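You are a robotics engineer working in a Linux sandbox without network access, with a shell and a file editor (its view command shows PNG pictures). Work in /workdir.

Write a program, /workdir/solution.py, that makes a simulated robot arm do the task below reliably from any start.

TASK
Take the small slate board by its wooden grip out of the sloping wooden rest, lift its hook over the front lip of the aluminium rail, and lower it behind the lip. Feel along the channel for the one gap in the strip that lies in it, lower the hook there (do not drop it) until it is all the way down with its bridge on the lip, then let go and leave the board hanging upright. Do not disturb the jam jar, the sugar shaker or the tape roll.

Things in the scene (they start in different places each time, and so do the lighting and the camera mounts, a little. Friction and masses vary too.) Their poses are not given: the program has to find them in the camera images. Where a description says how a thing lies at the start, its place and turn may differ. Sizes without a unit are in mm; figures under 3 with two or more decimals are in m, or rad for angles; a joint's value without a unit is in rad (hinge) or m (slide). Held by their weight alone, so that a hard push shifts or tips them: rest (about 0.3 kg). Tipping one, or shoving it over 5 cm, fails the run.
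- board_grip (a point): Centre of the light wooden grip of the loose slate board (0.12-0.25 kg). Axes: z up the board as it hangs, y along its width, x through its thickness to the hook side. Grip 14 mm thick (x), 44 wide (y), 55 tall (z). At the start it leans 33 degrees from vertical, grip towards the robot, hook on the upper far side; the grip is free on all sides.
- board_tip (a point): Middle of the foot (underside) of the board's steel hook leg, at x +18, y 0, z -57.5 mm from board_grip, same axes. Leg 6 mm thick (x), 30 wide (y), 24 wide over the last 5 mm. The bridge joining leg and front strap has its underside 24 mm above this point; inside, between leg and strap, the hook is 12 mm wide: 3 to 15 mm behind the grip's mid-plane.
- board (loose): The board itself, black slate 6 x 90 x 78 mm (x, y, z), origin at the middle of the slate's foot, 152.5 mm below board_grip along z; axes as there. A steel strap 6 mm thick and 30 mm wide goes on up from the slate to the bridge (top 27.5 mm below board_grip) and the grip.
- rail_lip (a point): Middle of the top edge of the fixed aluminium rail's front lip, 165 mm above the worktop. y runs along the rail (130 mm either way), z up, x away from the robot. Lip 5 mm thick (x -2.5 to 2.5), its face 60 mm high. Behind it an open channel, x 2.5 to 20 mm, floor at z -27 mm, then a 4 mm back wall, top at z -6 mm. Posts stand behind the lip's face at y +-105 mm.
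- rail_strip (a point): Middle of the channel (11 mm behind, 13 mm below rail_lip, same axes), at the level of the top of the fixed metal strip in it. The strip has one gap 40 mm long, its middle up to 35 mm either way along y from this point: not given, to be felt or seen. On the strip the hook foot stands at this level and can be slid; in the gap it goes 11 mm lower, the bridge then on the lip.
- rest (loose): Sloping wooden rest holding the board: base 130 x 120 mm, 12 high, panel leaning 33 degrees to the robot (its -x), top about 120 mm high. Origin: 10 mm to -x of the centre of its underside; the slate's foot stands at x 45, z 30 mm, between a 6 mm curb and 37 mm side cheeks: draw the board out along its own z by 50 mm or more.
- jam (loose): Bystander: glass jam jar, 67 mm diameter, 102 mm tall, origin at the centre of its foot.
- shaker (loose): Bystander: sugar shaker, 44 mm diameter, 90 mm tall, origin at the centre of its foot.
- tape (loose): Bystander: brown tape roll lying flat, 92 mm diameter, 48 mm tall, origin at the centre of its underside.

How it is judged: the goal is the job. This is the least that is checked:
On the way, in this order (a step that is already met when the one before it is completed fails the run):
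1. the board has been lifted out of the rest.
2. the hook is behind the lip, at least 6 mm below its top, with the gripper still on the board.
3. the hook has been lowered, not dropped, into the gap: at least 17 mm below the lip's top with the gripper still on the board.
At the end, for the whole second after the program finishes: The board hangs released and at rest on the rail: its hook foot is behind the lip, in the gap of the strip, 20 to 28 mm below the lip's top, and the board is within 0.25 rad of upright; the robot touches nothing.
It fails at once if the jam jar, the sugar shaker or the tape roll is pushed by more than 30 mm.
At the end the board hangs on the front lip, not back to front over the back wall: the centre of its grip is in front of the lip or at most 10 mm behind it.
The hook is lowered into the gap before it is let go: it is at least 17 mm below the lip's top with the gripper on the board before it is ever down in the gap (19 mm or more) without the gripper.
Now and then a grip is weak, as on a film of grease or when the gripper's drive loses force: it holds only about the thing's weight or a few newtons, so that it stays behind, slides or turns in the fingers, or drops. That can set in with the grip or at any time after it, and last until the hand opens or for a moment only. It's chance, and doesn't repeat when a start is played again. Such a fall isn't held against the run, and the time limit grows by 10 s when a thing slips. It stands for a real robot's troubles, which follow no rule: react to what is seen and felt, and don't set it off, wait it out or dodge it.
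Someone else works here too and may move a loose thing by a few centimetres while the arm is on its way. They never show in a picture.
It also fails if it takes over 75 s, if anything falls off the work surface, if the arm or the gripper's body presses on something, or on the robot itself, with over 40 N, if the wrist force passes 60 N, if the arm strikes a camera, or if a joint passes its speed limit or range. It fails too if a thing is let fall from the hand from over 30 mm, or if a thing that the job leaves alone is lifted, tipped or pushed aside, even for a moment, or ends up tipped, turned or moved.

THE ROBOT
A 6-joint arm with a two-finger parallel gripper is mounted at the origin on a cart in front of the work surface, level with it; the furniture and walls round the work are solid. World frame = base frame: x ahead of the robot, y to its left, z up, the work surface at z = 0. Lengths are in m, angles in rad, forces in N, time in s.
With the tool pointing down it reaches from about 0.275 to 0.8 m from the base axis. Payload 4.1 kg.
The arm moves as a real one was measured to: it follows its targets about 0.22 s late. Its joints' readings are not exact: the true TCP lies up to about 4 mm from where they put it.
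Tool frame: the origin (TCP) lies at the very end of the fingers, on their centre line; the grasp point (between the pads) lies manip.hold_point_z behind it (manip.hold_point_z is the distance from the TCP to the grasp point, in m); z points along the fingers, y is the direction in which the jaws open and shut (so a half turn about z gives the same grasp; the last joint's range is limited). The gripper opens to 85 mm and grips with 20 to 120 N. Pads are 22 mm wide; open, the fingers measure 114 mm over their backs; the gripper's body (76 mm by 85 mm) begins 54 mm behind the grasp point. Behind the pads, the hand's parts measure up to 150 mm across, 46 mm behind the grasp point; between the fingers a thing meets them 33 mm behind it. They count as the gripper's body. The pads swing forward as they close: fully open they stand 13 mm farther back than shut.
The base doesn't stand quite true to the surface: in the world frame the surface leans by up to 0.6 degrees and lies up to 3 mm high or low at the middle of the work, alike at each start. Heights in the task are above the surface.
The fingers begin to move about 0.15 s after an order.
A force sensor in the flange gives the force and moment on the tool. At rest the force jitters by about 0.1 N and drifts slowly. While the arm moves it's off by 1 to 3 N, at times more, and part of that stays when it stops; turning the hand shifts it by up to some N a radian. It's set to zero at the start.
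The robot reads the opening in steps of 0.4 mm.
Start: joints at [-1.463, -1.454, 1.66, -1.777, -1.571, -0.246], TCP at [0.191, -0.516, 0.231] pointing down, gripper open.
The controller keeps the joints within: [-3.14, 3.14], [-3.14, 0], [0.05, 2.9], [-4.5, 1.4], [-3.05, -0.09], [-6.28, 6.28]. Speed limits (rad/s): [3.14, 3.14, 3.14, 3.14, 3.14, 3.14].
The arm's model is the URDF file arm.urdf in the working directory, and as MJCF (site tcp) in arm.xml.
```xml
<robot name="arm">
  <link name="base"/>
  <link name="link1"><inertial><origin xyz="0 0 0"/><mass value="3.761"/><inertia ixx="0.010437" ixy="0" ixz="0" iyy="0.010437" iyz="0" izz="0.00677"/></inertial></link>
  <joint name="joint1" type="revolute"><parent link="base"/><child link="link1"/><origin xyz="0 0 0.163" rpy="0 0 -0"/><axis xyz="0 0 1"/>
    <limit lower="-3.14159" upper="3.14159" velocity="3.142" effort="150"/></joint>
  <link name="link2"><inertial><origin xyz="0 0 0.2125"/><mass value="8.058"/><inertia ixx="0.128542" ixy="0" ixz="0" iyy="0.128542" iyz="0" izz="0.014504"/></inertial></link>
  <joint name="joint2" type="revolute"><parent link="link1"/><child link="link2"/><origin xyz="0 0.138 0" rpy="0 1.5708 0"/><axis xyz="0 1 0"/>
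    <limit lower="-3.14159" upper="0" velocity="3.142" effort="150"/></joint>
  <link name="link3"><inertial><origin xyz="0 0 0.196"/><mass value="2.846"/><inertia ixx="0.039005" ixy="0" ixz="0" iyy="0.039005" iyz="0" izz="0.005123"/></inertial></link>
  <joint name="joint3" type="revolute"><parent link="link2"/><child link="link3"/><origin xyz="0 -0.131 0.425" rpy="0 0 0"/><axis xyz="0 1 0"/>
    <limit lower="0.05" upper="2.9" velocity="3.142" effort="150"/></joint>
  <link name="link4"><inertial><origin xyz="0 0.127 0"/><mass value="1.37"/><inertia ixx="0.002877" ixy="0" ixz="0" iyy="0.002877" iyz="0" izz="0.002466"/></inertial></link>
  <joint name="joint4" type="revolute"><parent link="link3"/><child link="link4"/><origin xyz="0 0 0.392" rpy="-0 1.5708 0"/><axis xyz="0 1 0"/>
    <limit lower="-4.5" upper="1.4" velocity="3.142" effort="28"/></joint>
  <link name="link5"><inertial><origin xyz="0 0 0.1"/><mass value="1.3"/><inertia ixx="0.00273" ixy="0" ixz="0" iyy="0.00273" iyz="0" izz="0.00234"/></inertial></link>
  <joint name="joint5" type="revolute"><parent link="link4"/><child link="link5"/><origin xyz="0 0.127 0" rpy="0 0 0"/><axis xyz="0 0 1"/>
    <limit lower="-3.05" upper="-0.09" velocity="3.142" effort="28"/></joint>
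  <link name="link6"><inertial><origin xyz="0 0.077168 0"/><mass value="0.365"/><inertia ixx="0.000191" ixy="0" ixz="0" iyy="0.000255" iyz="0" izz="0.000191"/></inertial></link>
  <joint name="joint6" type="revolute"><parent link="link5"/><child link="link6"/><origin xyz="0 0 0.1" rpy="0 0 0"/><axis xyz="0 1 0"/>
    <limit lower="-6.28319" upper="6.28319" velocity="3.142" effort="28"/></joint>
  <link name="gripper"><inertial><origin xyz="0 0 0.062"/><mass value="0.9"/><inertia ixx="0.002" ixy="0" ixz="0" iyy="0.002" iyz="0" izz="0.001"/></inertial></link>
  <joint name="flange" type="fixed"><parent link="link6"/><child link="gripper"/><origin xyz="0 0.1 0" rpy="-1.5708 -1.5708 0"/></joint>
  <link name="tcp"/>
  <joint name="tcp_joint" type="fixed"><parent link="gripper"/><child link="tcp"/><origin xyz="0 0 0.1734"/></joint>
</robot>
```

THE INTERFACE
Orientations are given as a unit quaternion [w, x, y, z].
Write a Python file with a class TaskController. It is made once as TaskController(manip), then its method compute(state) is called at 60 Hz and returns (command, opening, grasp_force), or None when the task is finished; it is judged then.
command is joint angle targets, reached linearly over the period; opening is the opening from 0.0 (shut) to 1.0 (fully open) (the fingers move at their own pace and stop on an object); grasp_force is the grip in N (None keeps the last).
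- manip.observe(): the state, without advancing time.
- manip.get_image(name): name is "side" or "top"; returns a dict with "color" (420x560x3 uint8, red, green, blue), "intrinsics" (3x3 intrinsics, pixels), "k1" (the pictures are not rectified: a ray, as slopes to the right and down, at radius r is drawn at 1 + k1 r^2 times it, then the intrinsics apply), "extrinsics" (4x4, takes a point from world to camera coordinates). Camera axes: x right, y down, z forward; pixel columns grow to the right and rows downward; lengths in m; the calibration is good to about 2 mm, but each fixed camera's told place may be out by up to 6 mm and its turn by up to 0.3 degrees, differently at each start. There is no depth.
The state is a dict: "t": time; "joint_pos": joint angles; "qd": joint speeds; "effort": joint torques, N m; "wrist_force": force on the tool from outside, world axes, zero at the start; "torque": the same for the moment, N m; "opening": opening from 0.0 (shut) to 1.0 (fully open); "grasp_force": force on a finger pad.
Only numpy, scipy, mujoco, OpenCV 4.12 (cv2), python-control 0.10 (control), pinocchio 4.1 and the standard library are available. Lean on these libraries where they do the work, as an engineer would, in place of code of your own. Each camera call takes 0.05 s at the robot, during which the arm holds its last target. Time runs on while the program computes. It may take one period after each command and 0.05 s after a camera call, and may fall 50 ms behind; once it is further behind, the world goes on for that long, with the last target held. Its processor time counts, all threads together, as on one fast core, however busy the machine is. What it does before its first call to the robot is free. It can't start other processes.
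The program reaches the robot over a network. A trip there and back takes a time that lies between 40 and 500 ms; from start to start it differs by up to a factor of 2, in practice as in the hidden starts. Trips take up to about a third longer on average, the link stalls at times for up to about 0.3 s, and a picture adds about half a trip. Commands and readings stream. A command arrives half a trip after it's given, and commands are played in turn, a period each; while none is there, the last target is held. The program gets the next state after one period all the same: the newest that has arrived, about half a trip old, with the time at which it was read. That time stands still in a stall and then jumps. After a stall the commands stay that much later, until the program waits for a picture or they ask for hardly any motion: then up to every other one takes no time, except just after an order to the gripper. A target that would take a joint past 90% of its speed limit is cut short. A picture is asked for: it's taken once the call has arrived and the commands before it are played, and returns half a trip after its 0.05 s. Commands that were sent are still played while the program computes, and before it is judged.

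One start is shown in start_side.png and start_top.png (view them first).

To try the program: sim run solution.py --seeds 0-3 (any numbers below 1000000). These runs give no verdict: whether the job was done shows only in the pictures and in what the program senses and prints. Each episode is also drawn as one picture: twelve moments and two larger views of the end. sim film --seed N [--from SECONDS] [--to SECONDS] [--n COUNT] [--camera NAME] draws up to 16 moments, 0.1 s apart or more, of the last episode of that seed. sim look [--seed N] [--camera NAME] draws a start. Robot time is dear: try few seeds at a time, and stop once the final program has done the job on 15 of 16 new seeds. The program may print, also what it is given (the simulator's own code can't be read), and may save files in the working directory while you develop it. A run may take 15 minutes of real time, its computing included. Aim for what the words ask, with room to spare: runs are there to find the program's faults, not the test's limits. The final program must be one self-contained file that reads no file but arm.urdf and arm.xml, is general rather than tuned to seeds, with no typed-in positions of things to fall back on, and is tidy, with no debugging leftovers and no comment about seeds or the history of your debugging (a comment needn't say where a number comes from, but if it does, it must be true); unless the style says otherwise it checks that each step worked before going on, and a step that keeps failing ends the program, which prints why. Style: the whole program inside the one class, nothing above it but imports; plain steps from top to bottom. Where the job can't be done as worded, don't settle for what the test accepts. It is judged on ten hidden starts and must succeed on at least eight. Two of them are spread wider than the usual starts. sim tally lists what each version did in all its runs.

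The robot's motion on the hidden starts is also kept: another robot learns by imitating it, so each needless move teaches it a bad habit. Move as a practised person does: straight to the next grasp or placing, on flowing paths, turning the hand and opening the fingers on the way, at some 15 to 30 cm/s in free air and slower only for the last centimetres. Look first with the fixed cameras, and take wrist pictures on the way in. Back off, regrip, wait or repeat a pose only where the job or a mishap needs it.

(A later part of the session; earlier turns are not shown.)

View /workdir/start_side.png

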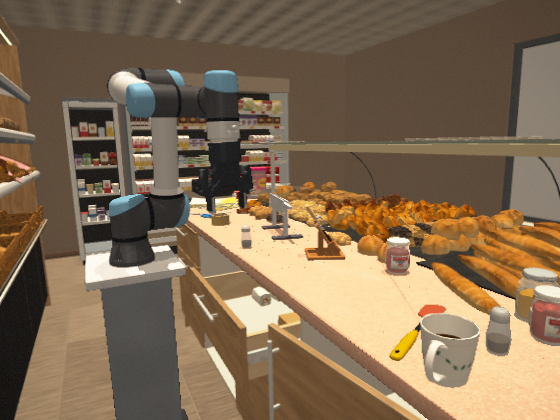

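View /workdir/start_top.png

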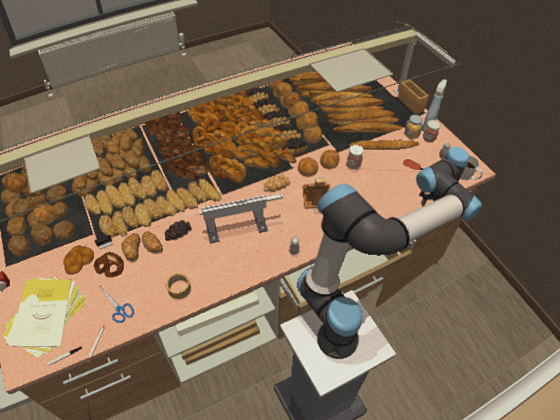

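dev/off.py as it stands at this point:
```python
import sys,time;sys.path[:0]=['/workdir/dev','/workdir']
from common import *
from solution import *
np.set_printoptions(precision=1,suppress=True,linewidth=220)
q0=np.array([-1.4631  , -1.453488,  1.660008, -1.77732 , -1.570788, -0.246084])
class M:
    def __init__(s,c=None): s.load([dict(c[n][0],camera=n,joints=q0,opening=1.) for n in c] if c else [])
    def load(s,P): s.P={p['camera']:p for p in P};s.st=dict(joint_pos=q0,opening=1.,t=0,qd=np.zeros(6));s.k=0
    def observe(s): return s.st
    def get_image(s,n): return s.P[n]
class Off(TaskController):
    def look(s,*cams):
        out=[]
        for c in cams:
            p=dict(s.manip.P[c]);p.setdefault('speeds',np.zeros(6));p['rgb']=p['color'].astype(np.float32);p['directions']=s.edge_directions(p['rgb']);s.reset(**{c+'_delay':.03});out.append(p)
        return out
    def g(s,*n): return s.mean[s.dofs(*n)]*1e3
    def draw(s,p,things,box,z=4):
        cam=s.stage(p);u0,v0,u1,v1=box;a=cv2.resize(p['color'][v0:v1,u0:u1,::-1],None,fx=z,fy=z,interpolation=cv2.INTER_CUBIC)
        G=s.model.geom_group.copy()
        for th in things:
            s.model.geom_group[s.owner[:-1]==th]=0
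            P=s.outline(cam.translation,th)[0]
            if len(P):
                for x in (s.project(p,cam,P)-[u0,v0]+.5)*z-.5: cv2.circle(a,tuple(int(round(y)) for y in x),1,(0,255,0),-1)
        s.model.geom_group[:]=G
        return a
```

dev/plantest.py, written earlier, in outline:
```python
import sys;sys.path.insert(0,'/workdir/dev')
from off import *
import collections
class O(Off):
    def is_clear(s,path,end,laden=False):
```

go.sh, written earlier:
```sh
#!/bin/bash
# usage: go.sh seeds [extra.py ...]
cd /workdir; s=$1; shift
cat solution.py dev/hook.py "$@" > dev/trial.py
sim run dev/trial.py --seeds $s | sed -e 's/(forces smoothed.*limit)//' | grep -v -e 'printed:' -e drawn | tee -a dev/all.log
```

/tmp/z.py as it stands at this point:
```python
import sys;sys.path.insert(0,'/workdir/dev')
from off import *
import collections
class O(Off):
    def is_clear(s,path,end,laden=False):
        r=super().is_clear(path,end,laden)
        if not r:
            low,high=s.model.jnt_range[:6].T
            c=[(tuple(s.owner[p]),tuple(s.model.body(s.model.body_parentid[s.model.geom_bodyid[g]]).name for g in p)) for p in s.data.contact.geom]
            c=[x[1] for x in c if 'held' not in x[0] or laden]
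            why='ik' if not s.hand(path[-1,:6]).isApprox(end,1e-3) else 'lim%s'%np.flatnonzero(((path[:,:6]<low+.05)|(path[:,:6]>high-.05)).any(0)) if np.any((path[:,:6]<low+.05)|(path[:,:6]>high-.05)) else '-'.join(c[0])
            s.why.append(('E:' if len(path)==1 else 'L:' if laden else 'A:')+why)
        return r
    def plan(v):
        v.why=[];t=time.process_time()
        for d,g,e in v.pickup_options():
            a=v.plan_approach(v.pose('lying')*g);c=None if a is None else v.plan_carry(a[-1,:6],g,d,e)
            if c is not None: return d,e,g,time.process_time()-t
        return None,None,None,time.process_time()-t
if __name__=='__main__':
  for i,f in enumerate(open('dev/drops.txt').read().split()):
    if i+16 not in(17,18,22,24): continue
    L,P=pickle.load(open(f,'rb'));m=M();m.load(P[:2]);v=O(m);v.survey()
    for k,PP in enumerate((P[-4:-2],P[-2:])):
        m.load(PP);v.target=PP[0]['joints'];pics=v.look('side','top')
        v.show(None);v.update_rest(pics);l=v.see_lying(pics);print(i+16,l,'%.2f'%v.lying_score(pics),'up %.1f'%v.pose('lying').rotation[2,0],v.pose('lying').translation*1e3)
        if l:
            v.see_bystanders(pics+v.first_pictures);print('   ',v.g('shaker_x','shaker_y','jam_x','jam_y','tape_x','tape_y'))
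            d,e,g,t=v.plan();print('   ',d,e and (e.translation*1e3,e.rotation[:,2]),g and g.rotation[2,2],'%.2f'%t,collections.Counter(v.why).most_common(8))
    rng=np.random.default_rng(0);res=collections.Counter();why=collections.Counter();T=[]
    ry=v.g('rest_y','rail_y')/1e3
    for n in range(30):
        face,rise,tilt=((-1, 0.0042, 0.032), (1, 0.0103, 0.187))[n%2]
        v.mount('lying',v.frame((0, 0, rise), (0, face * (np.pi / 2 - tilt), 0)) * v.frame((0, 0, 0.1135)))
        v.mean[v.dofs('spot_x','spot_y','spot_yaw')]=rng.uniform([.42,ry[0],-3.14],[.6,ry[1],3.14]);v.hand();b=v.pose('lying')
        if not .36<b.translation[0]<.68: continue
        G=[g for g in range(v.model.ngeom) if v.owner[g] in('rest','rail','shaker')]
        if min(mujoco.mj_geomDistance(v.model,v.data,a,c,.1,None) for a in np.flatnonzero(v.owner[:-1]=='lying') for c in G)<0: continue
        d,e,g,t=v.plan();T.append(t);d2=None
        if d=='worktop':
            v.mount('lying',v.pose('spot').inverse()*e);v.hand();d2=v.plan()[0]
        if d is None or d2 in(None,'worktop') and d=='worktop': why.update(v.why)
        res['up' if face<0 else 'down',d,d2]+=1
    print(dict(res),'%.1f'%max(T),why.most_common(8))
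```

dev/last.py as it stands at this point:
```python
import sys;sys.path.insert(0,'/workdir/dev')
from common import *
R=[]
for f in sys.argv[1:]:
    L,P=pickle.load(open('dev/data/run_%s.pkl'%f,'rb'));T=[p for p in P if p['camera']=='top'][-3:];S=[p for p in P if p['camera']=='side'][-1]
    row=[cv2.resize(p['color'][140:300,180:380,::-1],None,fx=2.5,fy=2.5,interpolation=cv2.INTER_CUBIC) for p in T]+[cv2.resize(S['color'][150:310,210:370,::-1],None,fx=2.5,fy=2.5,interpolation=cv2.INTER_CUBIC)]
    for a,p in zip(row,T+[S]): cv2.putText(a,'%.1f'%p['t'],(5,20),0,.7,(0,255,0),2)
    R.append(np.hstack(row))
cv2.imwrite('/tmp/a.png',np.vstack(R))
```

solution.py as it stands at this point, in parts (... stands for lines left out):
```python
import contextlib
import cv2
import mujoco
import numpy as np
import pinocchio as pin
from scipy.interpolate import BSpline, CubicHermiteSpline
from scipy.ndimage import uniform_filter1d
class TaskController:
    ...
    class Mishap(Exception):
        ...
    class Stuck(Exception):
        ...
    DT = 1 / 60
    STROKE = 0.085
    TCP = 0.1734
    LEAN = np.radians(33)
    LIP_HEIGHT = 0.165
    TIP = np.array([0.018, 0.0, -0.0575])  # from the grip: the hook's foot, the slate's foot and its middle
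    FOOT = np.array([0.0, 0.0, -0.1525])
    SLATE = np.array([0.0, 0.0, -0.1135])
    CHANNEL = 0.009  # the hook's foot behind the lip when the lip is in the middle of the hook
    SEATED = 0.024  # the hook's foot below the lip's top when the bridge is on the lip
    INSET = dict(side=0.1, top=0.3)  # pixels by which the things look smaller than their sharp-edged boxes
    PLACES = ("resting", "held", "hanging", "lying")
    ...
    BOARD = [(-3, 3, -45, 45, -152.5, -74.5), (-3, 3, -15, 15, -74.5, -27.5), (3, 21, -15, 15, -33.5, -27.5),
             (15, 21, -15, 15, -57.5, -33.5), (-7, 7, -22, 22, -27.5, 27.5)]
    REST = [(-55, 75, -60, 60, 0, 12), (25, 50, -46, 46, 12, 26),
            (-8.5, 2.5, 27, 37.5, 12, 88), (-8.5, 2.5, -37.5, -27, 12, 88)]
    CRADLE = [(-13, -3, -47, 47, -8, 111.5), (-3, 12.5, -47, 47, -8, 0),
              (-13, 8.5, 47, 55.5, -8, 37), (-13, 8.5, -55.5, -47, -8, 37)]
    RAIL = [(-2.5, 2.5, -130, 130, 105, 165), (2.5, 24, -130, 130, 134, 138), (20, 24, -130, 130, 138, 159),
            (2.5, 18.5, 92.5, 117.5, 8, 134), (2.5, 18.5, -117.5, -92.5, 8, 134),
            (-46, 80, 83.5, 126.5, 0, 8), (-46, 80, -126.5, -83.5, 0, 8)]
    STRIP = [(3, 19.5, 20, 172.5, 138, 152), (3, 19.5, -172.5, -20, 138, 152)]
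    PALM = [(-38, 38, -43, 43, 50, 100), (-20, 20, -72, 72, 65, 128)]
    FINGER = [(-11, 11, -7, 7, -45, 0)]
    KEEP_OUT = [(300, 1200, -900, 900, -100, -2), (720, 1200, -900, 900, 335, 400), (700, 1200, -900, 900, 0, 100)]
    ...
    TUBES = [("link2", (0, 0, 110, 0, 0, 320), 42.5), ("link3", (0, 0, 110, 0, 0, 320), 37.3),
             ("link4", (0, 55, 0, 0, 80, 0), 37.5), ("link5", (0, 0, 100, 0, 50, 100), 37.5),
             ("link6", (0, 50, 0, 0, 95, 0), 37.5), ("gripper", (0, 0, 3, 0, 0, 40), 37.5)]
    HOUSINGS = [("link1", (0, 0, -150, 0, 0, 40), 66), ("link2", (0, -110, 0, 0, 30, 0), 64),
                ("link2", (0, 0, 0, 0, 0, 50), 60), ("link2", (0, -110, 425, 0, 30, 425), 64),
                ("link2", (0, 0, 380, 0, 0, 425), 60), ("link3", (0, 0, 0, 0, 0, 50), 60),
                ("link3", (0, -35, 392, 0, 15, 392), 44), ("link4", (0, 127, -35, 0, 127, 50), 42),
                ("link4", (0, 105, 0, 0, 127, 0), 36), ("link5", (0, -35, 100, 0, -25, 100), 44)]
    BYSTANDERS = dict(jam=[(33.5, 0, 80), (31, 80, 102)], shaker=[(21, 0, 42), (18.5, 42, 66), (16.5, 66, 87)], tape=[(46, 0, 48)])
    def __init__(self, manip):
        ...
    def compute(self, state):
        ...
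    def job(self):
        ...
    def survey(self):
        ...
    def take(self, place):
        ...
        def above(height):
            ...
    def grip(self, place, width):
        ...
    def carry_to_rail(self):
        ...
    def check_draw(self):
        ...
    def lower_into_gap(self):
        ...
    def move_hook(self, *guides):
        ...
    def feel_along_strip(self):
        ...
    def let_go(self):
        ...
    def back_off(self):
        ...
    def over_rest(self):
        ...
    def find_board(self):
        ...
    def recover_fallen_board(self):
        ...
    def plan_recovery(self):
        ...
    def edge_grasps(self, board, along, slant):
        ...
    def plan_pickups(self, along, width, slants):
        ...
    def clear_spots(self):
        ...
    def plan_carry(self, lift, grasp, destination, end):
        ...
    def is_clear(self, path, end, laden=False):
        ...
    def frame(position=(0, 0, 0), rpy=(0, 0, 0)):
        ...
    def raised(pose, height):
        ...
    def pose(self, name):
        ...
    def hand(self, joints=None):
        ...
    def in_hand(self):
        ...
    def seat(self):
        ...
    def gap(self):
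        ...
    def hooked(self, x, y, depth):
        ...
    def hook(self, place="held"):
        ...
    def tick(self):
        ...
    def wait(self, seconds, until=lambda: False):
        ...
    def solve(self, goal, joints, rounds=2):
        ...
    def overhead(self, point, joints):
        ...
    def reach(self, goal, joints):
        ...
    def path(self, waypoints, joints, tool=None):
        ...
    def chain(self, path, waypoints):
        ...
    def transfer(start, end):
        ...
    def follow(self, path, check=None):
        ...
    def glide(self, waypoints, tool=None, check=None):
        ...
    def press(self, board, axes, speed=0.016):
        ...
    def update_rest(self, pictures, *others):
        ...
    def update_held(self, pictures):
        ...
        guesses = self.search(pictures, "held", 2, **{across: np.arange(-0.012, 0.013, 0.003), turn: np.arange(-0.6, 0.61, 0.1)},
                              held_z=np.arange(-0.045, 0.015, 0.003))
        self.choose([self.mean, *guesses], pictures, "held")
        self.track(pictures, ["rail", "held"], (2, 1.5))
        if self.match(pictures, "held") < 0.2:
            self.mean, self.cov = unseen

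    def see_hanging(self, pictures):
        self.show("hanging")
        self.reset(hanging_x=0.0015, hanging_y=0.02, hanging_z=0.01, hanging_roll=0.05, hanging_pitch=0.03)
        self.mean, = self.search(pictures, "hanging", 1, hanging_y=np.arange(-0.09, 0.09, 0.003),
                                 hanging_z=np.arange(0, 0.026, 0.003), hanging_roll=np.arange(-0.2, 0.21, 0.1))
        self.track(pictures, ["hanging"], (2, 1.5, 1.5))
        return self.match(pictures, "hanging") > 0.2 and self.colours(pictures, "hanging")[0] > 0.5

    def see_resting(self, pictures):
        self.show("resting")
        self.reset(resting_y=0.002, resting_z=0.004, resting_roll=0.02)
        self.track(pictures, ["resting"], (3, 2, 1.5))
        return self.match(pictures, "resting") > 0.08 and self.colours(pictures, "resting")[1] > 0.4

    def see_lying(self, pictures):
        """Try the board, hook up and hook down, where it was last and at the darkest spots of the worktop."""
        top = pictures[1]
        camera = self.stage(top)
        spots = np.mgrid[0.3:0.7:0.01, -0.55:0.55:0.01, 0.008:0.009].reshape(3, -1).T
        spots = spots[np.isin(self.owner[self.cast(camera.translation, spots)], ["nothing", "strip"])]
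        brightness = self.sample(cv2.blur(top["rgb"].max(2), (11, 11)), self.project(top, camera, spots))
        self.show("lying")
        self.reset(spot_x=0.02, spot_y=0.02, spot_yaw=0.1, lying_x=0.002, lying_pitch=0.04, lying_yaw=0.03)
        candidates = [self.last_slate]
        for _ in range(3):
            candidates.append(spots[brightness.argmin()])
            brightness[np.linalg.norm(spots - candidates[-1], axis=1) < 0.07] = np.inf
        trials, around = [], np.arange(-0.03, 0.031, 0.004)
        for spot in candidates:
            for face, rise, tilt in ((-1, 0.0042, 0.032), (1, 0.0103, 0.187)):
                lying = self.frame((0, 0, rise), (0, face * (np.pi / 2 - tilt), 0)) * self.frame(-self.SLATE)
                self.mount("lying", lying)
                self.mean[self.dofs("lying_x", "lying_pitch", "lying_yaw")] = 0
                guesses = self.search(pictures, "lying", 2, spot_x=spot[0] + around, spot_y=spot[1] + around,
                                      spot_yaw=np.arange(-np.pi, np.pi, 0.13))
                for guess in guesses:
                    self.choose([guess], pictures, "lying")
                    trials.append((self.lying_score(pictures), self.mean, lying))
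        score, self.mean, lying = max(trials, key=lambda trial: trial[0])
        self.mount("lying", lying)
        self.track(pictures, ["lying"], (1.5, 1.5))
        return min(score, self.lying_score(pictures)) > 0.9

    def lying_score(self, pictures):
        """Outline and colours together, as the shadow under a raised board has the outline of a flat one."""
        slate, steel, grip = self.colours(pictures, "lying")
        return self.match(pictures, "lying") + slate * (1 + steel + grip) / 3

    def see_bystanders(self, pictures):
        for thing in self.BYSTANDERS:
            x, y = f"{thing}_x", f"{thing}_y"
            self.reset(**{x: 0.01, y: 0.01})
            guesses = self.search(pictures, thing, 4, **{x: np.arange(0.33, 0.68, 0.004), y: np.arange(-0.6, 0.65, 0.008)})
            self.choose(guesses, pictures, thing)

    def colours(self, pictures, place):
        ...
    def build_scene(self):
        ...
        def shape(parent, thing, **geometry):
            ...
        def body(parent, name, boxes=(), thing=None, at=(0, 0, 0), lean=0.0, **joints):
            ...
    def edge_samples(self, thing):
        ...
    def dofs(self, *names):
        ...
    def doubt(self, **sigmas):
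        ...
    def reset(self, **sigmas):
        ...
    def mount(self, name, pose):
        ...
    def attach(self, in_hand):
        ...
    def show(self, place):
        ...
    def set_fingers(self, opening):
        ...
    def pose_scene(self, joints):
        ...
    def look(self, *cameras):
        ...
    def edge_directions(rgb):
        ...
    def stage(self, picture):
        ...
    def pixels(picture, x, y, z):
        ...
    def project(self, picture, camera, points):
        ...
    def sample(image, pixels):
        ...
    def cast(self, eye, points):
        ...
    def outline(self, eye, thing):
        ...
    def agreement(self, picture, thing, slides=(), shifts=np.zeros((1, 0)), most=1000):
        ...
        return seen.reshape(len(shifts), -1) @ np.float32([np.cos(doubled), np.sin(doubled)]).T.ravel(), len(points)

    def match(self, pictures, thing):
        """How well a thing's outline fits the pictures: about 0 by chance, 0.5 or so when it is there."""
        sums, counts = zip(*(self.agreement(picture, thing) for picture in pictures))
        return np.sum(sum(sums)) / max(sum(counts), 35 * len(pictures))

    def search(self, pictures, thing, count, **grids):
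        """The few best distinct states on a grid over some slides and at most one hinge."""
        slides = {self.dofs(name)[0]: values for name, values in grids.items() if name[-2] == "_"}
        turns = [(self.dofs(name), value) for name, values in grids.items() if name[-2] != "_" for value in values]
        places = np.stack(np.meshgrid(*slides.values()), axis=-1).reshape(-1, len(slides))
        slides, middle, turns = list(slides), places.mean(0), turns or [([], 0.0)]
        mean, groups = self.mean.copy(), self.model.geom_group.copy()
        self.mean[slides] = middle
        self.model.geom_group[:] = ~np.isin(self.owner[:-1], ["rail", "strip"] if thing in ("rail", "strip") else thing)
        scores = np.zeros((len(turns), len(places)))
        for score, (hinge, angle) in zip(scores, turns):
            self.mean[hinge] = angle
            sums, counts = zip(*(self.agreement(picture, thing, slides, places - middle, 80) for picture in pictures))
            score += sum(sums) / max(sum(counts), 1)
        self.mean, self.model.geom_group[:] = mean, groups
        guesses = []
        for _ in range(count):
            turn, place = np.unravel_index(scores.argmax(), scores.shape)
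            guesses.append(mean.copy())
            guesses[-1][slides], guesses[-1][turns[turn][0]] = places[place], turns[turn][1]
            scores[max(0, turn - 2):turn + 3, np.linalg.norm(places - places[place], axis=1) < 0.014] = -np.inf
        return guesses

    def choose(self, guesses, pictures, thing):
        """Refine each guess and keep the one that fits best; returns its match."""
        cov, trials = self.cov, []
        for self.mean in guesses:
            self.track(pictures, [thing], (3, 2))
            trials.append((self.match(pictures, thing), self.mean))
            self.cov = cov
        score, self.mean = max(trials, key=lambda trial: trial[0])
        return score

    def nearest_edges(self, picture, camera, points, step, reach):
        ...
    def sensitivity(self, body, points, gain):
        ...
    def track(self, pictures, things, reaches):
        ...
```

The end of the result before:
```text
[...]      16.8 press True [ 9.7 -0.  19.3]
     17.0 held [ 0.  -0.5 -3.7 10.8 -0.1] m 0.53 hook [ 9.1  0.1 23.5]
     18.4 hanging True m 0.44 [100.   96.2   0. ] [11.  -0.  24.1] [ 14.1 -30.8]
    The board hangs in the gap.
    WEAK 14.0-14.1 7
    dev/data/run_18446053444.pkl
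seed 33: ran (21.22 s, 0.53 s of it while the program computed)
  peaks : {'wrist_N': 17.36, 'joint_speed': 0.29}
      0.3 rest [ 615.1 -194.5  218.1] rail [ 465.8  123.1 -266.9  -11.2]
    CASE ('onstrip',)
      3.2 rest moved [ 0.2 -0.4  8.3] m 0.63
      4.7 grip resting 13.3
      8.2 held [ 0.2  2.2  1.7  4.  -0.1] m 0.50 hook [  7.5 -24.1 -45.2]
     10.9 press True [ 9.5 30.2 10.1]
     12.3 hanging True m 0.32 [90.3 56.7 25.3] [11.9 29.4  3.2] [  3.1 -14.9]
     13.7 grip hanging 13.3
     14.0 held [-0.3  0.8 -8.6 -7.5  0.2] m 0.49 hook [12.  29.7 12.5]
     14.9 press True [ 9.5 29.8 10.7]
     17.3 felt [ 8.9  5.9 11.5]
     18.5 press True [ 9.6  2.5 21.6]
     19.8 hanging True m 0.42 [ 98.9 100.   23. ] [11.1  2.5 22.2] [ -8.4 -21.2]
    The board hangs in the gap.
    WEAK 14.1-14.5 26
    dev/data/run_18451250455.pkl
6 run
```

```bash
cd /workdir; python3 - <<'E'
s=open('solution.py').read()
def rep(a,b):
    global s
    assert s.count(a)==1,(s.count(a),a); s=s.replace(a,b)
def block(a,b,new):
    global s
    i=s.index(a);j=s.index(b);assert i<j;s=s[:i]+new+s[j:]
block('    def see_hanging(','    def see_resting','''    def see_hanging(self, pictures):
        self.show("hanging")
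        self.reset(hanging_x=0.0015, hanging_y=0.02, hanging_z=0.01, hanging_roll=0.05, hanging_pitch=0.03)
        self.mean[self.dofs("hanging_pitch")] = -0.04
        guesses = self.search(pictures, "hanging", 3, hanging_y=np.arange(-0.09, 0.09, 0.003),
                              hanging_z=np.arange(0, 0.026, 0.003), hanging_roll=np.arange(-0.2, 0.21, 0.1))
        self.choose(guesses, pictures, "hanging")
        self.track(pictures, ["hanging"], (1.5, 1.5))
        return self.match(pictures, "hanging") > 0.2 and self.colours(pictures, "hanging")[0] > 0.5

''')
block('    def lying_score(','    def see_bystanders','')
rep('''                for guess in guesses:
                    self.choose([guess], pictures, "lying")
                    trials.append((self.lying_score(pictures), self.mean, lying))
''','''                trials.append((self.choose(guesses, pictures, "lying"), self.mean, lying))
''')
rep('self.lying_score(pictures)) > 0.9','self.likeness(pictures, "lying")) > 0.9')
rep('''    def search(self''','''    def likeness(self, pictures, thing):
        """The match, and for the board its colours too, as shadows and the rail have outlines like its own."""
        slate, steel, grip = self.colours(pictures, thing) if thing in self.PLACES else (0, 0, 0)
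        return self.match(pictures, thing) + slate * (1 + steel + grip) / 3

    def search(self''')
rep('trials.append((self.match(pictures, thing), self.mean))','trials.append((self.likeness(pictures, thing), self.mean))')
rep('returns its match','returns its likeness')
rep('axis=1) < 0.014] = -np.inf','axis=1) < apart] = -np.inf')
rep('''        guesses = []
''','''        guesses, apart = [], 2.8 * min(values[1] - values[0] for values in grids.values())
''')
open('solution.py','w').write(s)
E
cat > /tmp/z.py <<'E'
import sys,re;sys.path.insert(0,'/workdir/dev')
from off import *
for f in re.findall(r'dev/data/run_\d+.pkl',open('dev/all.log').read()):
    L,P=pickle.load(open(f,'rb'));m=M();v=Off(m);out=[]
    for k in range(4,len(P),2):
        p=P[k]
        if p['pos0'].shape!=v.model.body_pos.shape or p['mean0'].shape!=v.mean.shape: continue
        v.mean=p['mean0'].copy();v.cov=p['cov0'].copy();v.model.body_pos[:]=p['pos0'];v.model.body_quat[:]=p['quat0'];m.load(P[k:k+2]);v.target=p['target'];v.width=p.get('width',0);v.state=dict(joint_pos=p['target']);pics=v.look('side','top');t=time.process_time()
        if 'let_go' in p['tag']:
            r=v.see_hanging(pics);out.append('H %s %.2f %s %.2fs'%(r,v.match(pics,'hanging'),v.hook('hanging')*1e3,time.process_time()-t))
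        if p['tag'].startswith('carry') :
            v.show('held');v.update_held(pics);out.append('held %s %.2fs'%(v.g('held_y','held_z','held_roll'),time.process_time()-t))
    print(f[-10:],*out,sep=' | ')
E
OMP_NUM_THREADS=1 python3 /tmp/z.py
cat > /tmp/c.py <<'E'
CASES={480:('lay',(.58,-.08,.8,-.7)),508.5:('lay',(.60,.03,-.1,-.7)),567.2:('lay',(.6,-.2,0,-.7))}
E
dev/go.sh 36,38,39 dev/inject.py /tmp/c.py
```

```text
799608.pkl
097704.pkl
567862.pkl
487228.pkl
964152.pkl
251297.pkl
484168.pkl
957539.pkl
463010.pkl | H False 0.05 [ 11.9 -33.7  27.2] 0.07s | H False 0.07 [ 11.7 -33.2  27. ] 0.06s
303472.pkl | H False 0.10 [ 10.1 -40.7  32.3] 0.07s
609652.pkl | H False 0.10 [ 10.9 -45.4  12.8] 0.08s | H False 0.13 [ 10.6 -46.3   7. ] 0.07s
173250.pkl | H False 0.07 [11.4  4.1 26.5] 0.06s | H True 0.41 [10.8  0.3 23. ] 0.06s
114650.pkl | held [-3.3  0.7 18.7] 0.09s | H True 0.48 [ 10.4 -15.8  23.2] 0.06s
269244.pkl | held [ 0.6  0.4 -0.6] 0.09s | H True 0.44 [10.3  8.  24. ] 0.06s
066676.pkl
495324.pkl | held [-0.8 -0.5 18.4] 0.11s | H True 0.40 [11.2 -0.5 23.4] 0.08s
053444.pkl | H False 0.04 [ 8.5 22.  33.6] 0.07s | held [-0.5  0.5  7.3] 0.11s | H True 0.44 [10.6  0.1 23.9] 0.07s
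250455.pkl | held [1.8 1.6 5.8] 0.10s | H True 0.33 [11.9 29.6 14.3] 0.10s | H True 0.43 [11.3  2.5 23.1] 0.09s
seed 36: ran (21.02 s, 4.28 s of it while the program computed)
  peaks : {'wrist_N': 1.97, 'joint_speed': 0.37}
      0.3 rest [ 567.2 -375.3  109.8] rail [502.7  62.7 -55.2  29.7]
    CASE ('lay', (0.6, -0.2, 0, -0.7))
      2.6 rest moved [ 0.2 -0.1 -0.9] m 0.59
      4.1 grip resting 13.3
    Mishap: laid down.
     12.1 hanging False m 0.06 [ 0.  97.2 11.5] [ 8.2  6.6 24.4] [221.1   3.3]
     12.1 rest moved [ 0.3  0.2 -2.1] m 0.59
     14.3 hanging False m 0.05 [ 0.  91.9 14.4] [ 12.1 -33.7  27.2] [-224.9  -45.5]
     14.3 rest moved [-0.4 -0.2  5.9] m 0.61
     17.6 hanging False m 0.07 [ 0.  58.2 50.1] [ 8.5  7.5 -8.4] [209.9  12.4]
     17.6 rest moved [ 0.8  0.4 -2.5] m 0.54
     17.6 found lying [ 689.2 -200.     5.3] 1.0 [ 1. -0.  0.]
    Giving up: the arm has no safe way to pick up the fallen board and hang it.
    dev/data/run_18568419155.pkl
seed 38: ran (20.79 s, 3.27 s of it while the program computed)
  peaks : {'wrist_N': 2.43, 'joint_speed': 0.32}
      0.3 rest [ 480.  -329.8 -377.3] rail [ 480.7  137.  -255.    12.1]
    CASE ('lay', (0.58, -0.08, 0.8, -0.7))
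      2.7 rest moved [ 1.   1.6 -2.5] m 0.68
      4.3 grip resting 13.3
    Mishap: laid down.
     12.3 hanging False m 0.14 [ 0.  90.9 25.5] [ 10.6 -46.5   6.5] [ 73.8 -14.8]
     12.3 rest moved [ 0.3 -0.6 -7.1] m 0.60
     14.8 hanging False m 0.14 [ 0.  90.2 28.6] [ 10.6 -46.7   5.7] [ 75.  -14.1]
     14.8 rest moved [ 0.  0. -3.] m 0.62
     18.6 hanging False m 0.18 [ 1.1 98.  24.8] [ 12.3 -62.6  10.3] [187.4 -50.5]
     18.6 rest moved [-0.2 -1.1  5.1] m 0.61
    Giving up: the board is neither on the rail, nor in the rest, nor lying on the worktop.
    dev/data/run_18567448709.pkl
seed 39: ran (18.07 s, 2.49 s of it while the program computed)
  peaks : {'wrist_N': 3.73, 'joint_speed': 0.35}
      0.3 rest [ 508.5 -165.1 -407. ] rail [507.6 302.   98.3 -19. ]
    CASE ('lay', (0.6, 0.03, -0.1, -0.7))
      3.3 rest moved [ 0.1 -0.6 -1. ] m 0.53
      4.8 grip resting 13.3
    Mishap: laid down.
     12.8 hanging False m 0.07 [ 0.  89.1  7.2] [11.3  4.2 26.4] [-137.3  -29.6]
     12.8 rest moved [-0.5 -1.7  3.3] m 0.53
     15.4 hanging False m 0.07 [ 0.  89.4  8. ] [11.4  4.3 26.5] [-135.   -30.8]
     15.4 rest moved [ 0.5  1.  -5.3] m 0.47
     15.4 found lying [688.4  19.    6.7] 1.0 [ 1.  -0.1  0. ]
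    Giving up: the arm has no safe way to pick up the fallen board and hang it.
    dev/data/run_18563518692.pkl
3 run
```

```bash
cd /workdir; python3 dev/last.py 18568419155 18567448709 18563518692; sim film --seed 39 --from 7.5 --to 12.5 --n 8 --camera side
```

View /tmp/a.png

```text
picture: /workdir/pics/part_0_39.png
```

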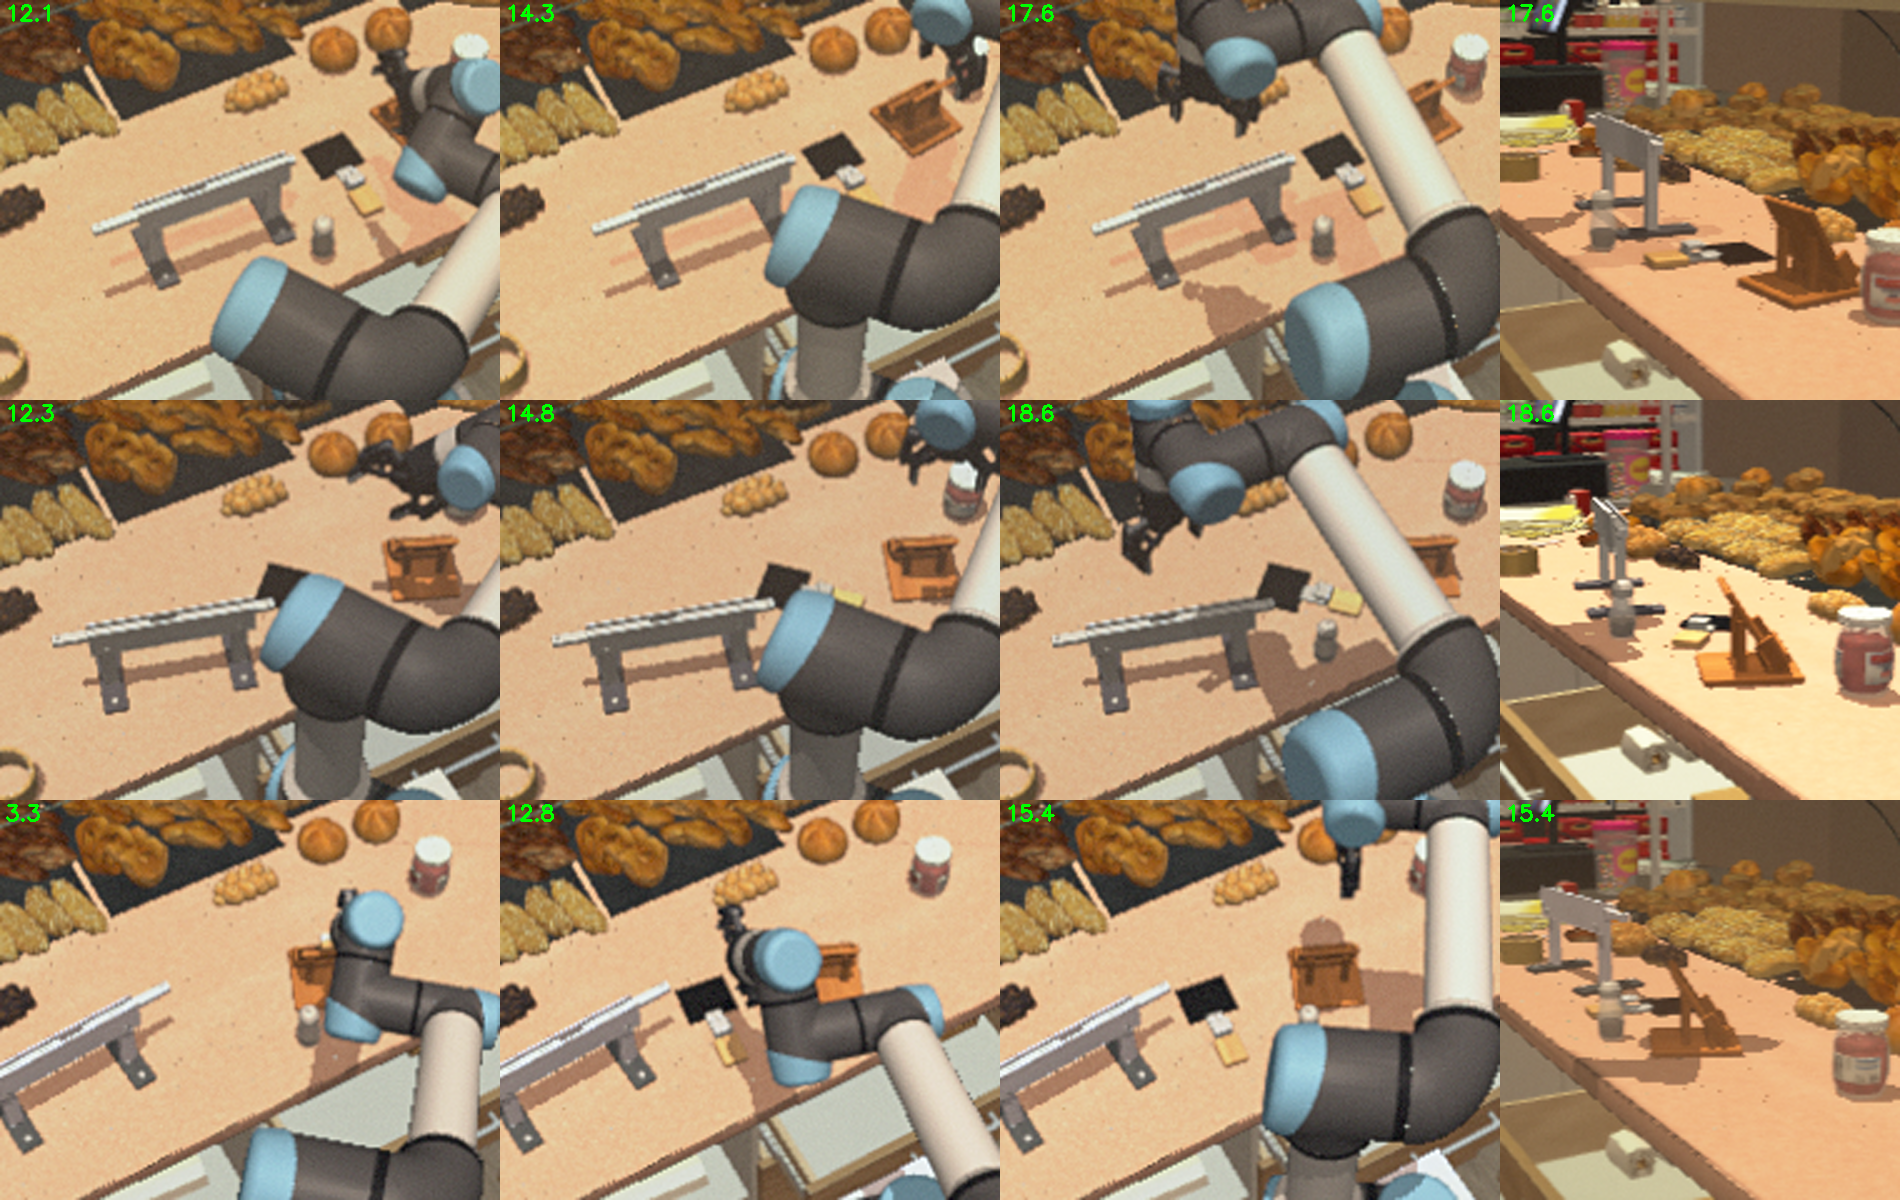

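```bash
cd /workdir; python3 - <<'E'
s=open('solution.py').read()
s=s.replace('slate * (1 + steel + grip) / 3','slate * (1 + 2 * steel + grip) / 4').replace('self.search(pictures, "lying", 2,','self.search(pictures, "lying", 4,')
open('solution.py','w').write(s)
E
cat > dev/lytest.py <<'E'
import sys,re;sys.path.insert(0,'/workdir/dev')
from plantest import *
A=[]
for f in '18568419155 18567448709 18563518692 18172463010 18145303472 18174609652 18166173250 18390066676'.split():
    L,P=pickle.load(open('dev/data/run_%s.pkl'%f,'rb'));m=M();v=O(m);m.load(P[:2]);v.survey();print(f)
    for k in range(4,len(P),2):
        p=P[k]
        if p['tag'].startswith('carry') or 'recover' in p['tag']: continue
        v.mean=p['mean0'].copy();v.cov=p['cov0'].copy();m.load(P[k:k+2]);v.target=p['target'];pics=v.look('side','top');t=time.process_time();v.last_slate=np.array([.5,.5,0])
        if f=='18172463010' and k>4: v.last_slate=np.array([.45,-.36,0])
        v.show(None);r=v.see_lying(pics);print('  ',round(p['t'],1),r,'%.2f %.2f'%(v.likeness(pics,'lying'),v.match(pics,'lying')),v.colours(pics,'lying')*100,v.pose('lying').translation*1e3,v.pose('lying').rotation[2,0].round(1),v.g('lying_x','lying_pitch','lying_yaw'),'%.1fs'%(time.process_time()-t),end=' ')
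        if r:
            v.see_bystanders(pics+v.first_pictures);d,e,_,t=v.plan();print(d,e and e.translation*1e3,'%.1fs'%t,'' if d else collections.Counter(v.why).most_common(5),end='')
        print()
E
OMP_NUM_THREADS=1 python3 dev/lytest.py
```

```text
18568419155
   12.1 False 0.86 0.38 [ 96.6   0.  100. ] [ 688.4 -199.9    5.6] 1.0 [-0.9 -4.5 -2.6] 2.2s 
   14.3 False 0.85 0.39 [ 92.6   0.  100. ] [ 689.3 -199.4    5.3] 1.0 [-1.  -6.3 -0.3] 2.1s 
   17.6 False 0.82 0.37 [ 89.5   0.  100. ] [ 689.4 -199.6    5.2] 1.0 [-1.  -5.8 -0.4] 2.3s 
18567448709
   12.3 False 0.31 0.07 [ 48.1   0.  100. ] [ 699.8 -104.3    5.9] 1.0 [ -0.4  11.3 -13.1] 1.9s 
   14.8 False 0.40 0.09 [ 62.6   0.  100. ] [ 683.8 -107.6    6.1] 1.0 [ -0.2   2.6 -12.9] 1.8s 
   18.6 False 0.42 0.08 [ 68.3   0.3 100. ] [ 678.5 -105.8    5.8] 1.0 [ -0.3   5.6 -17.7] 1.8s 
18563518692
   12.8 False 0.69 0.22 [ 93.1   0.  100. ] [688.1  19.2   6.3] 1.0 [-0.7 -6.9 -2.2] 1.6s 
   15.4 False 0.78 0.30 [ 95.7   0.  100. ] [688.6  19.1   6.3] 1.0 [-0.8 -7.5 -2.8] 1.6s 
18172463010
   8.1 False 0.18 0.18 [ 0.   0.  47.5] [ 192.4 -378.2   30. ] -1.0 [ 0.4 -6.1  5.5] 1.8s 
   21.8 False 0.10 0.10 [ 0.  45.  32.7] [ 242.7 -190.    31.5] -1.0 [-0.6 15.1 10. ] 2.0s 
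   24.0 False 0.73 0.25 [ 95.1   0.  100. ] [ 344.4 -364.4   29.1] -1.0 [  1.6  31.5 -16. ] 1.8s 
   26.6 False 0.10 0.10 [0.  3.5 0. ] [187.5 110.1  31.1] -1.0 [-0.2 22.8 -2.1] 2.0s 
18145303472
   8.1 False 0.12 0.10 [ 4.8 19.   0. ] [190.3 127.8  29.7] -1.0 [ 0.8 -7.1  1.2] 1.8s 
18174609652
   6.2 False 0.34 0.34 [ 0.9  0.  54.9] [ 504.9 -384.9    6.7] 1.0 [ 0.4 18.5 -8.1] 1.7s 
   12.3 False 0.10 0.10 [ 0.  80.4  0. ] [ 224.5 -185.9   31.7] -1.0 [ 0.1 -4.6 -7.8] 1.6s 
   15.1 False 0.04 0.03 [ 0.8 92.3  0. ] [209.8  18.7  32.9] -1.0 [-0.5 17.3  0.8] 2.0s 
   18.1 False 0.07 0.04 [ 5.4  2.5 93.9] [ 417.  -390.     6.8] 1.0 [-0.6 31.   1.2] 1.9s 
18166173250
   8.8 False 0.12 0.12 [0.  6.6 0. ] [190.5 108.9  30.9] -1.0 [  0.  -17.9   4.7] 1.8s 
   24.6 False 0.20 0.20 [ 0.   0.  27.1] [ 190.9 -392.5   32.1] -1.0 [-0.1 -0.4 -2. ] 2.1s 
18390066676
   8.3 False 0.14 0.13 [ 1.1 28.8  0. ] [193.9 128.5  30.6] -1.0 [ -0.  -42.3   2.5] 1.9s
```

```bash
cd /workdir; python3 - <<'E'
s=open('solution.py').read()
s=s.replace('trials.append((self.choose(guesses, pictures, "lying"), self.mean, lying))','trials.append((self.choose(guesses, pictures, "lying"), self.mean.copy(), lying))')
open('solution.py','w').write(s)
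E
OMP_NUM_THREADS=1 python3 dev/lytest.py
```

```text
18568419155
   12.1 True 1.51 0.62 [97.2 84.5 95.4] [ 461.5 -198.6    5.3] 1.0 [-1.5 -6.5 -0.5] 1.8s 
Traceback (most recent call last):
  File "/workdir/dev/lytest.py", line 13, in <module>
    v.see_bystanders(pics+v.first_pictures);d,e,_,t=v.plan();print(d,e and e.translation*1e3,'%.1fs'%t,'' if d else collections.Counter(v.why).most_common(5),end='')
                                                    ~~~~~~^^
  File "/workdir/dev/plantest.py", line 16, in plan
    try: d,e,a,c=v.plan_recovery();return d,e,None,time.process_time()-t
         ^^^^^^^
ValueError: too many values to unpack (expected 4)
```

```bash
cd /workdir; sed -i 's/d,e,a,c=v.plan_rec/d,e,w,a,c=v.plan_rec/' dev/plantest.py; OMP_NUM_THREADS=1 python3 dev/lytest.py
```

```text
18568419155
   12.1 True 1.51 0.62 [97.2 84.5 95.4] [ 461.5 -198.6    5.3] 1.0 [-1.5 -6.5 -0.5] 1.5s rest [ 529.6 -379.7  157.1] 0.2s 
   14.3 True 1.49 0.64 [92.6 84.5 98.7] [ 461.4 -200.3    5.3] 1.0 [-1.2 -4.6 -2.9] 1.6s rest [ 529.8 -379.4  156.8] 0.2s 
   17.6 True 1.42 0.62 [88.6 82.8 94.2] [ 461.4 -198.6    4.6] 1.0 [-1.8 -8.9 -0.9] 1.7s rest [ 529.2 -379.7  156.5] 0.3s 
18567448709
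   12.3 True 1.48 0.64 [91.1 85.2 96.5] [ 485.1 -180.6    6.3] 1.0 [-0.8 -5.1  1.6] 1.7s rest [ 446.  -314.2  157.5] 0.8s 
   14.8 True 1.39 0.54 [91.9 86.5 97.1] [ 484.9 -180.5    6.2] 1.0 [-0.9 -5.7  1.1] 1.5s rest [ 446.6 -314.5  157.4] 1.5s 
   18.6 True 1.46 0.55 [95.5 91.1 97.9] [ 484.4 -180.6    6. ] 1.0 [-1.  -8.   1.7] 2.2s rest [ 446.8 -314.3  157.2] 1.2s 
18563518692
   12.8 True 1.41 0.47 [ 95.1  98.8 100. ] [463.4  45.7   7.6] 1.0 [ 0.4  9.5 -9.1] 1.8s rest [ 474.  -150.1  157.6] 0.1s 
   15.4 True 1.52 0.56 [96.7 98.8 99.6] [463.   43.7   7.6] 1.0 [  0.3   9.2 -14.1] 1.7s rest [ 473.3 -152.1  157.6] 0.1s 
18172463010
   8.1 True 1.52 0.54 [99.2 97.5 99.4] [ 658.2 -132.8   30.1] -1.0 [ 0.1 -5.9 -7.6] 1.6s worktop [ 450.  -250.    30.4] 1.7s 
   21.8 True 1.44 0.58 [95.2 93.4 75.2] [ 452.9 -247.3   30.2] -1.0 [ 0.2 -1.7 10. ] 2.1s rail [496.6  91.9 197. ] 0.3s 
   24.0 True 1.44 0.50 [95.1 98.6 97.4] [ 452.4 -250.1   30.4] -1.0 [0.  2.9 9.3] 2.1s rail [496.7  91.9 196.9] 0.2s 
   26.6 True 1.47 0.55 [92.9 98.2 97.1] [ 451.2 -251.    30.7] -1.0 [-0.4  1.9  5.8] 1.5s rail [496.7  91.9 196.7] 0.3s 
18145303472
   8.1 True 1.35 0.45 [92.7 99.7 88.1] [ 472.9 -161.5   30.6] -1.0 [ 0.1  3.5 -6.9] 1.8s None None 1.1s [('A:palm-cradle', 25), ('A:shaker-palm', 14), ('A:palm-rail', 14), ('L:held-strip', 12), ('L:held-cradle', 12)]
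18174609652
   6.2 False 0.30 0.30 [ 0.5  1.4 98.7] [ 369.4 -498.2    5.5] 1.0 [-0.9 16.3 -1.6] 1.9s 
   12.3 False 0.28 0.26 [7.5 5.5 5.6] [ 292.8 -274.6   30.4] -1.0 [  0.8 -56.9   8. ] 2.0s 
   15.1 False 0.26 0.24 [8.2 1.9 0. ] [192.1 103.2  33.5] -1.0 [ -0.9 -26.8  10.2] 1.9s 
   18.1 False 0.24 0.23 [ 2.9 52.1  1.2] [ 302.2 -540.    10.3] 1.0 [  2.3 -13.3 -17.2] 1.9s 
18166173250
   8.8 True 1.05 0.36 [80.4 74.  98.5] [509.    1.9  30.3] -1.0 [  0.5 -17.7  -3.2] 1.9s rail [500.9 282.2 197.4] 0.2s 
   24.6 False 0.36 0.31 [ 10.4   0.  100. ] [565.5 248.5  32.1] -1.0 [ -1.3 -21.1  15.7] 1.6s 
18390066676
   8.3 True 1.15 0.46 [77.9 92.4 69.8] [416.1 195.4  29.8] -1.0 [  1.3 -20.2  -2.7] 1.9s None None 0.8s [('A:palm-rail', 42), ('A:palm-cradle', 20), ('A:left-rail', 11), ('A:right-rail', 10), ('A:palm-strip', 9)]
```

```bash
cd /workdir; dev/go.sh 36,38,39 dev/inject.py /tmp/c.py
```

```text
seed 36: ran (52.86 s, 2.6 s of it while the program computed)
  peaks : {'wrist_N': 10.94, 'joint_speed': 0.64}
      0.3 rest [ 567.2 -375.3  109.8] rail [502.7  62.7 -55.2  29.7]
    CASE ('lay', (0.6, -0.2, 0, -0.7))
      2.7 rest moved [ 0.2 -0.  -0.5] m 0.59
      4.2 grip resting 13.3
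    Mishap: laid down.
     12.2 hanging False m 0.06 [ 0.  90.7 14.7] [ 11.6 -36.6  26.6] [-203.5  -39.5]
     12.2 rest moved [ 0.2 -0.  -2.7] m 0.59
     12.2 found lying [ 461.4 -198.9    5.3] 1.0 [-1.  0.  0.]
     12.2 plan rest [ 529.9 -379.5  156.8] 0.044 [ 409.   -84.   615.4 -504.7]
     17.6 grip lying 42.3
     22.6 held [ 3.3 -0.  -3.5  0.  32.1] m 0.40 hook [  74.5 -465.6  -19.8]
     26.9 press True [  97.7 -462.1   44.5]
     28.2 hanging False m 0.07 [ 0.  58.6 48.6] [ 8.2  7.4 -7.7] [214.5  12.7]
     28.2 rest moved [ -0.5  -0.8 -15.4] m 0.55
     28.2 found resting [ 530.4 -379.9  155.9] 0.54 [-0.5 -0.1  0.8]
     31.5 grip resting 13.3
    Mishap: the grip is too weak to carry the board.
     34.9 press True [ 100.2 -462.8   46. ]
     36.2 hanging False m 0.06 [ 0.  59.8 48.6] [ 8.5  7.3 -7.5] [211.    9.5]
     36.2 rest moved [  1.9  -0.1 -13. ] m 0.59
     36.2 found resting [ 532.  -379.5  156.7] 0.54 [-0.5 -0.   0.8]
     37.8 grip resting 13.3
    Mishap: the grip is too weak to carry the board.
     40.2 press False [ 101.8 -462.8   48.2]
     41.5 hanging False m 0.07 [ 0.  58.6 49.6] [ 8.2  7.2 -8.6] [212.   11.9]
     41.5 rest moved [ 0.5 -0.   1. ] m 0.60
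     41.5 found resting [ 532.8 -379.2  156.6] 0.54 [-0.5 -0.   0.8]
     43.0 grip resting 13.3
     46.7 held [ 0.2  1.2  0.3 11.9 -0.1] m 0.49 hook [  7.  -24.2 -43.7]
     50.0 press True [ 9.5  0.  22.7]
     51.4 hanging True m 0.39 [100.   98.5  10.3] [10.4  0.3 22.1] [  7.8 -33.9]
    The board hangs in the gap.
    WEAK 31.9-40.2 160
    dev/data/run_18864564925.pkl
seed 38: ran (43.69 s, 3.9 s of it while the program computed)
  peaks : {'wrist_N': 13.64, 'joint_speed': 0.61}
      0.3 rest [ 480.  -329.8 -377.3] rail [ 480.7  137.  -255.    12.1]
    CASE ('lay', (0.58, -0.08, 0.8, -0.7))
      2.7 rest moved [ 0.9  1.4 -2.5] m 0.68
      4.2 grip resting 13.3
    Mishap: laid down.
     12.3 hanging False m 0.14 [ 0.  90.2 28.9] [ 10.5 -46.9   5.8] [ 77.  -14.9]
     12.3 rest moved [ 0.3 -0.5 -6. ] m 0.60
     12.3 found lying [ 484.7 -180.6    6.5] 1.0 [-0.7 -0.7  0. ]
     12.3 plan rest [ 446.4 -314.5  157.5] 0.044 [ 536.1  230.6  575.2 -471.4]
     18.2 grip lying 41.6
     23.1 held [ 2.7  0.   0.8 -0.  29.7] m 0.34 hook [ 101.1 -460.6  -23.1]
     27.0 press True [ 124.9 -463.5   41.6]
     28.4 hanging False m 0.12 [ 0.  90.2 29.4] [ 10.4 -46.7   5.4] [ 80.  -11.9]
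     28.4 rest moved [-0.8 -0.9  4.5] m 0.65
     30.8 hanging False m 0.12 [ 0.  90.2 29.4] [ 10.4 -46.3   5.5] [ 78.6 -11.3]
     30.8 rest moved [ 0.   0.8 -5.1] m 0.62
     30.8 found resting [ 445.6 -313.4  158.7] 0.54 [-0.5  0.2  0.8]
     32.6 rest moved [0.3 0.4 4. ] m 0.67
     34.1 grip resting 13.3
     37.8 held [ 0.1  0.6  1.7 -0.7 -0. ] m 0.42 hook [  6.8 -25.3 -44.8]
     40.9 press True [ 9.6  0.2 20.7]
     42.3 hanging True m 0.41 [ 99.7 100.   12.4] [10.5  0.  23.5] [  3.8 -42.8]
    The board hangs in the gap.
    dev/data/run_18843878713.pkl
seed 39: ran (18.12 s, 0.7 s of it while the program computed)
  peaks : {'wrist_N': 10.61, 'joint_speed': 0.33}
      0.3 rest [ 508.5 -165.1 -407. ] rail [507.6 302.   98.3 -19. ]
    CASE ('lay', (0.6, 0.03, -0.1, -0.7))
      3.4 rest moved [ 0.1 -0.6 -1.7] m 0.53
      5.0 grip resting 13.3
    Mishap: the board slipped out of the fingers.
      6.9 hanging False m 0.07 [ 0.  89.   8.4] [11.3  4.5 26.4] [-136.   -29.9]
      6.9 rest moved [-0.1  0.2 -0.8] m 0.50
      6.9 found resting [ 473.2 -150.3  158.6] 0.54 [-0.5  0.2  0.8]
      8.7 grip resting 13.3
     12.0 held [-0.  -1.5 -1.8 15.7  0. ] m 0.52 hook [  6.4 -26.2 -40.6]
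     15.3 press True [ 9.5  0.1 22.6]
     16.7 hanging True m 0.43 [100.  100.    4.8] [10.8  1.8 23.4] [ -8.3 -52. ]
    The board hangs in the gap.
    WEAK 5.2-5.7 32
    dev/data/run_18805171282.pkl
3 run
```

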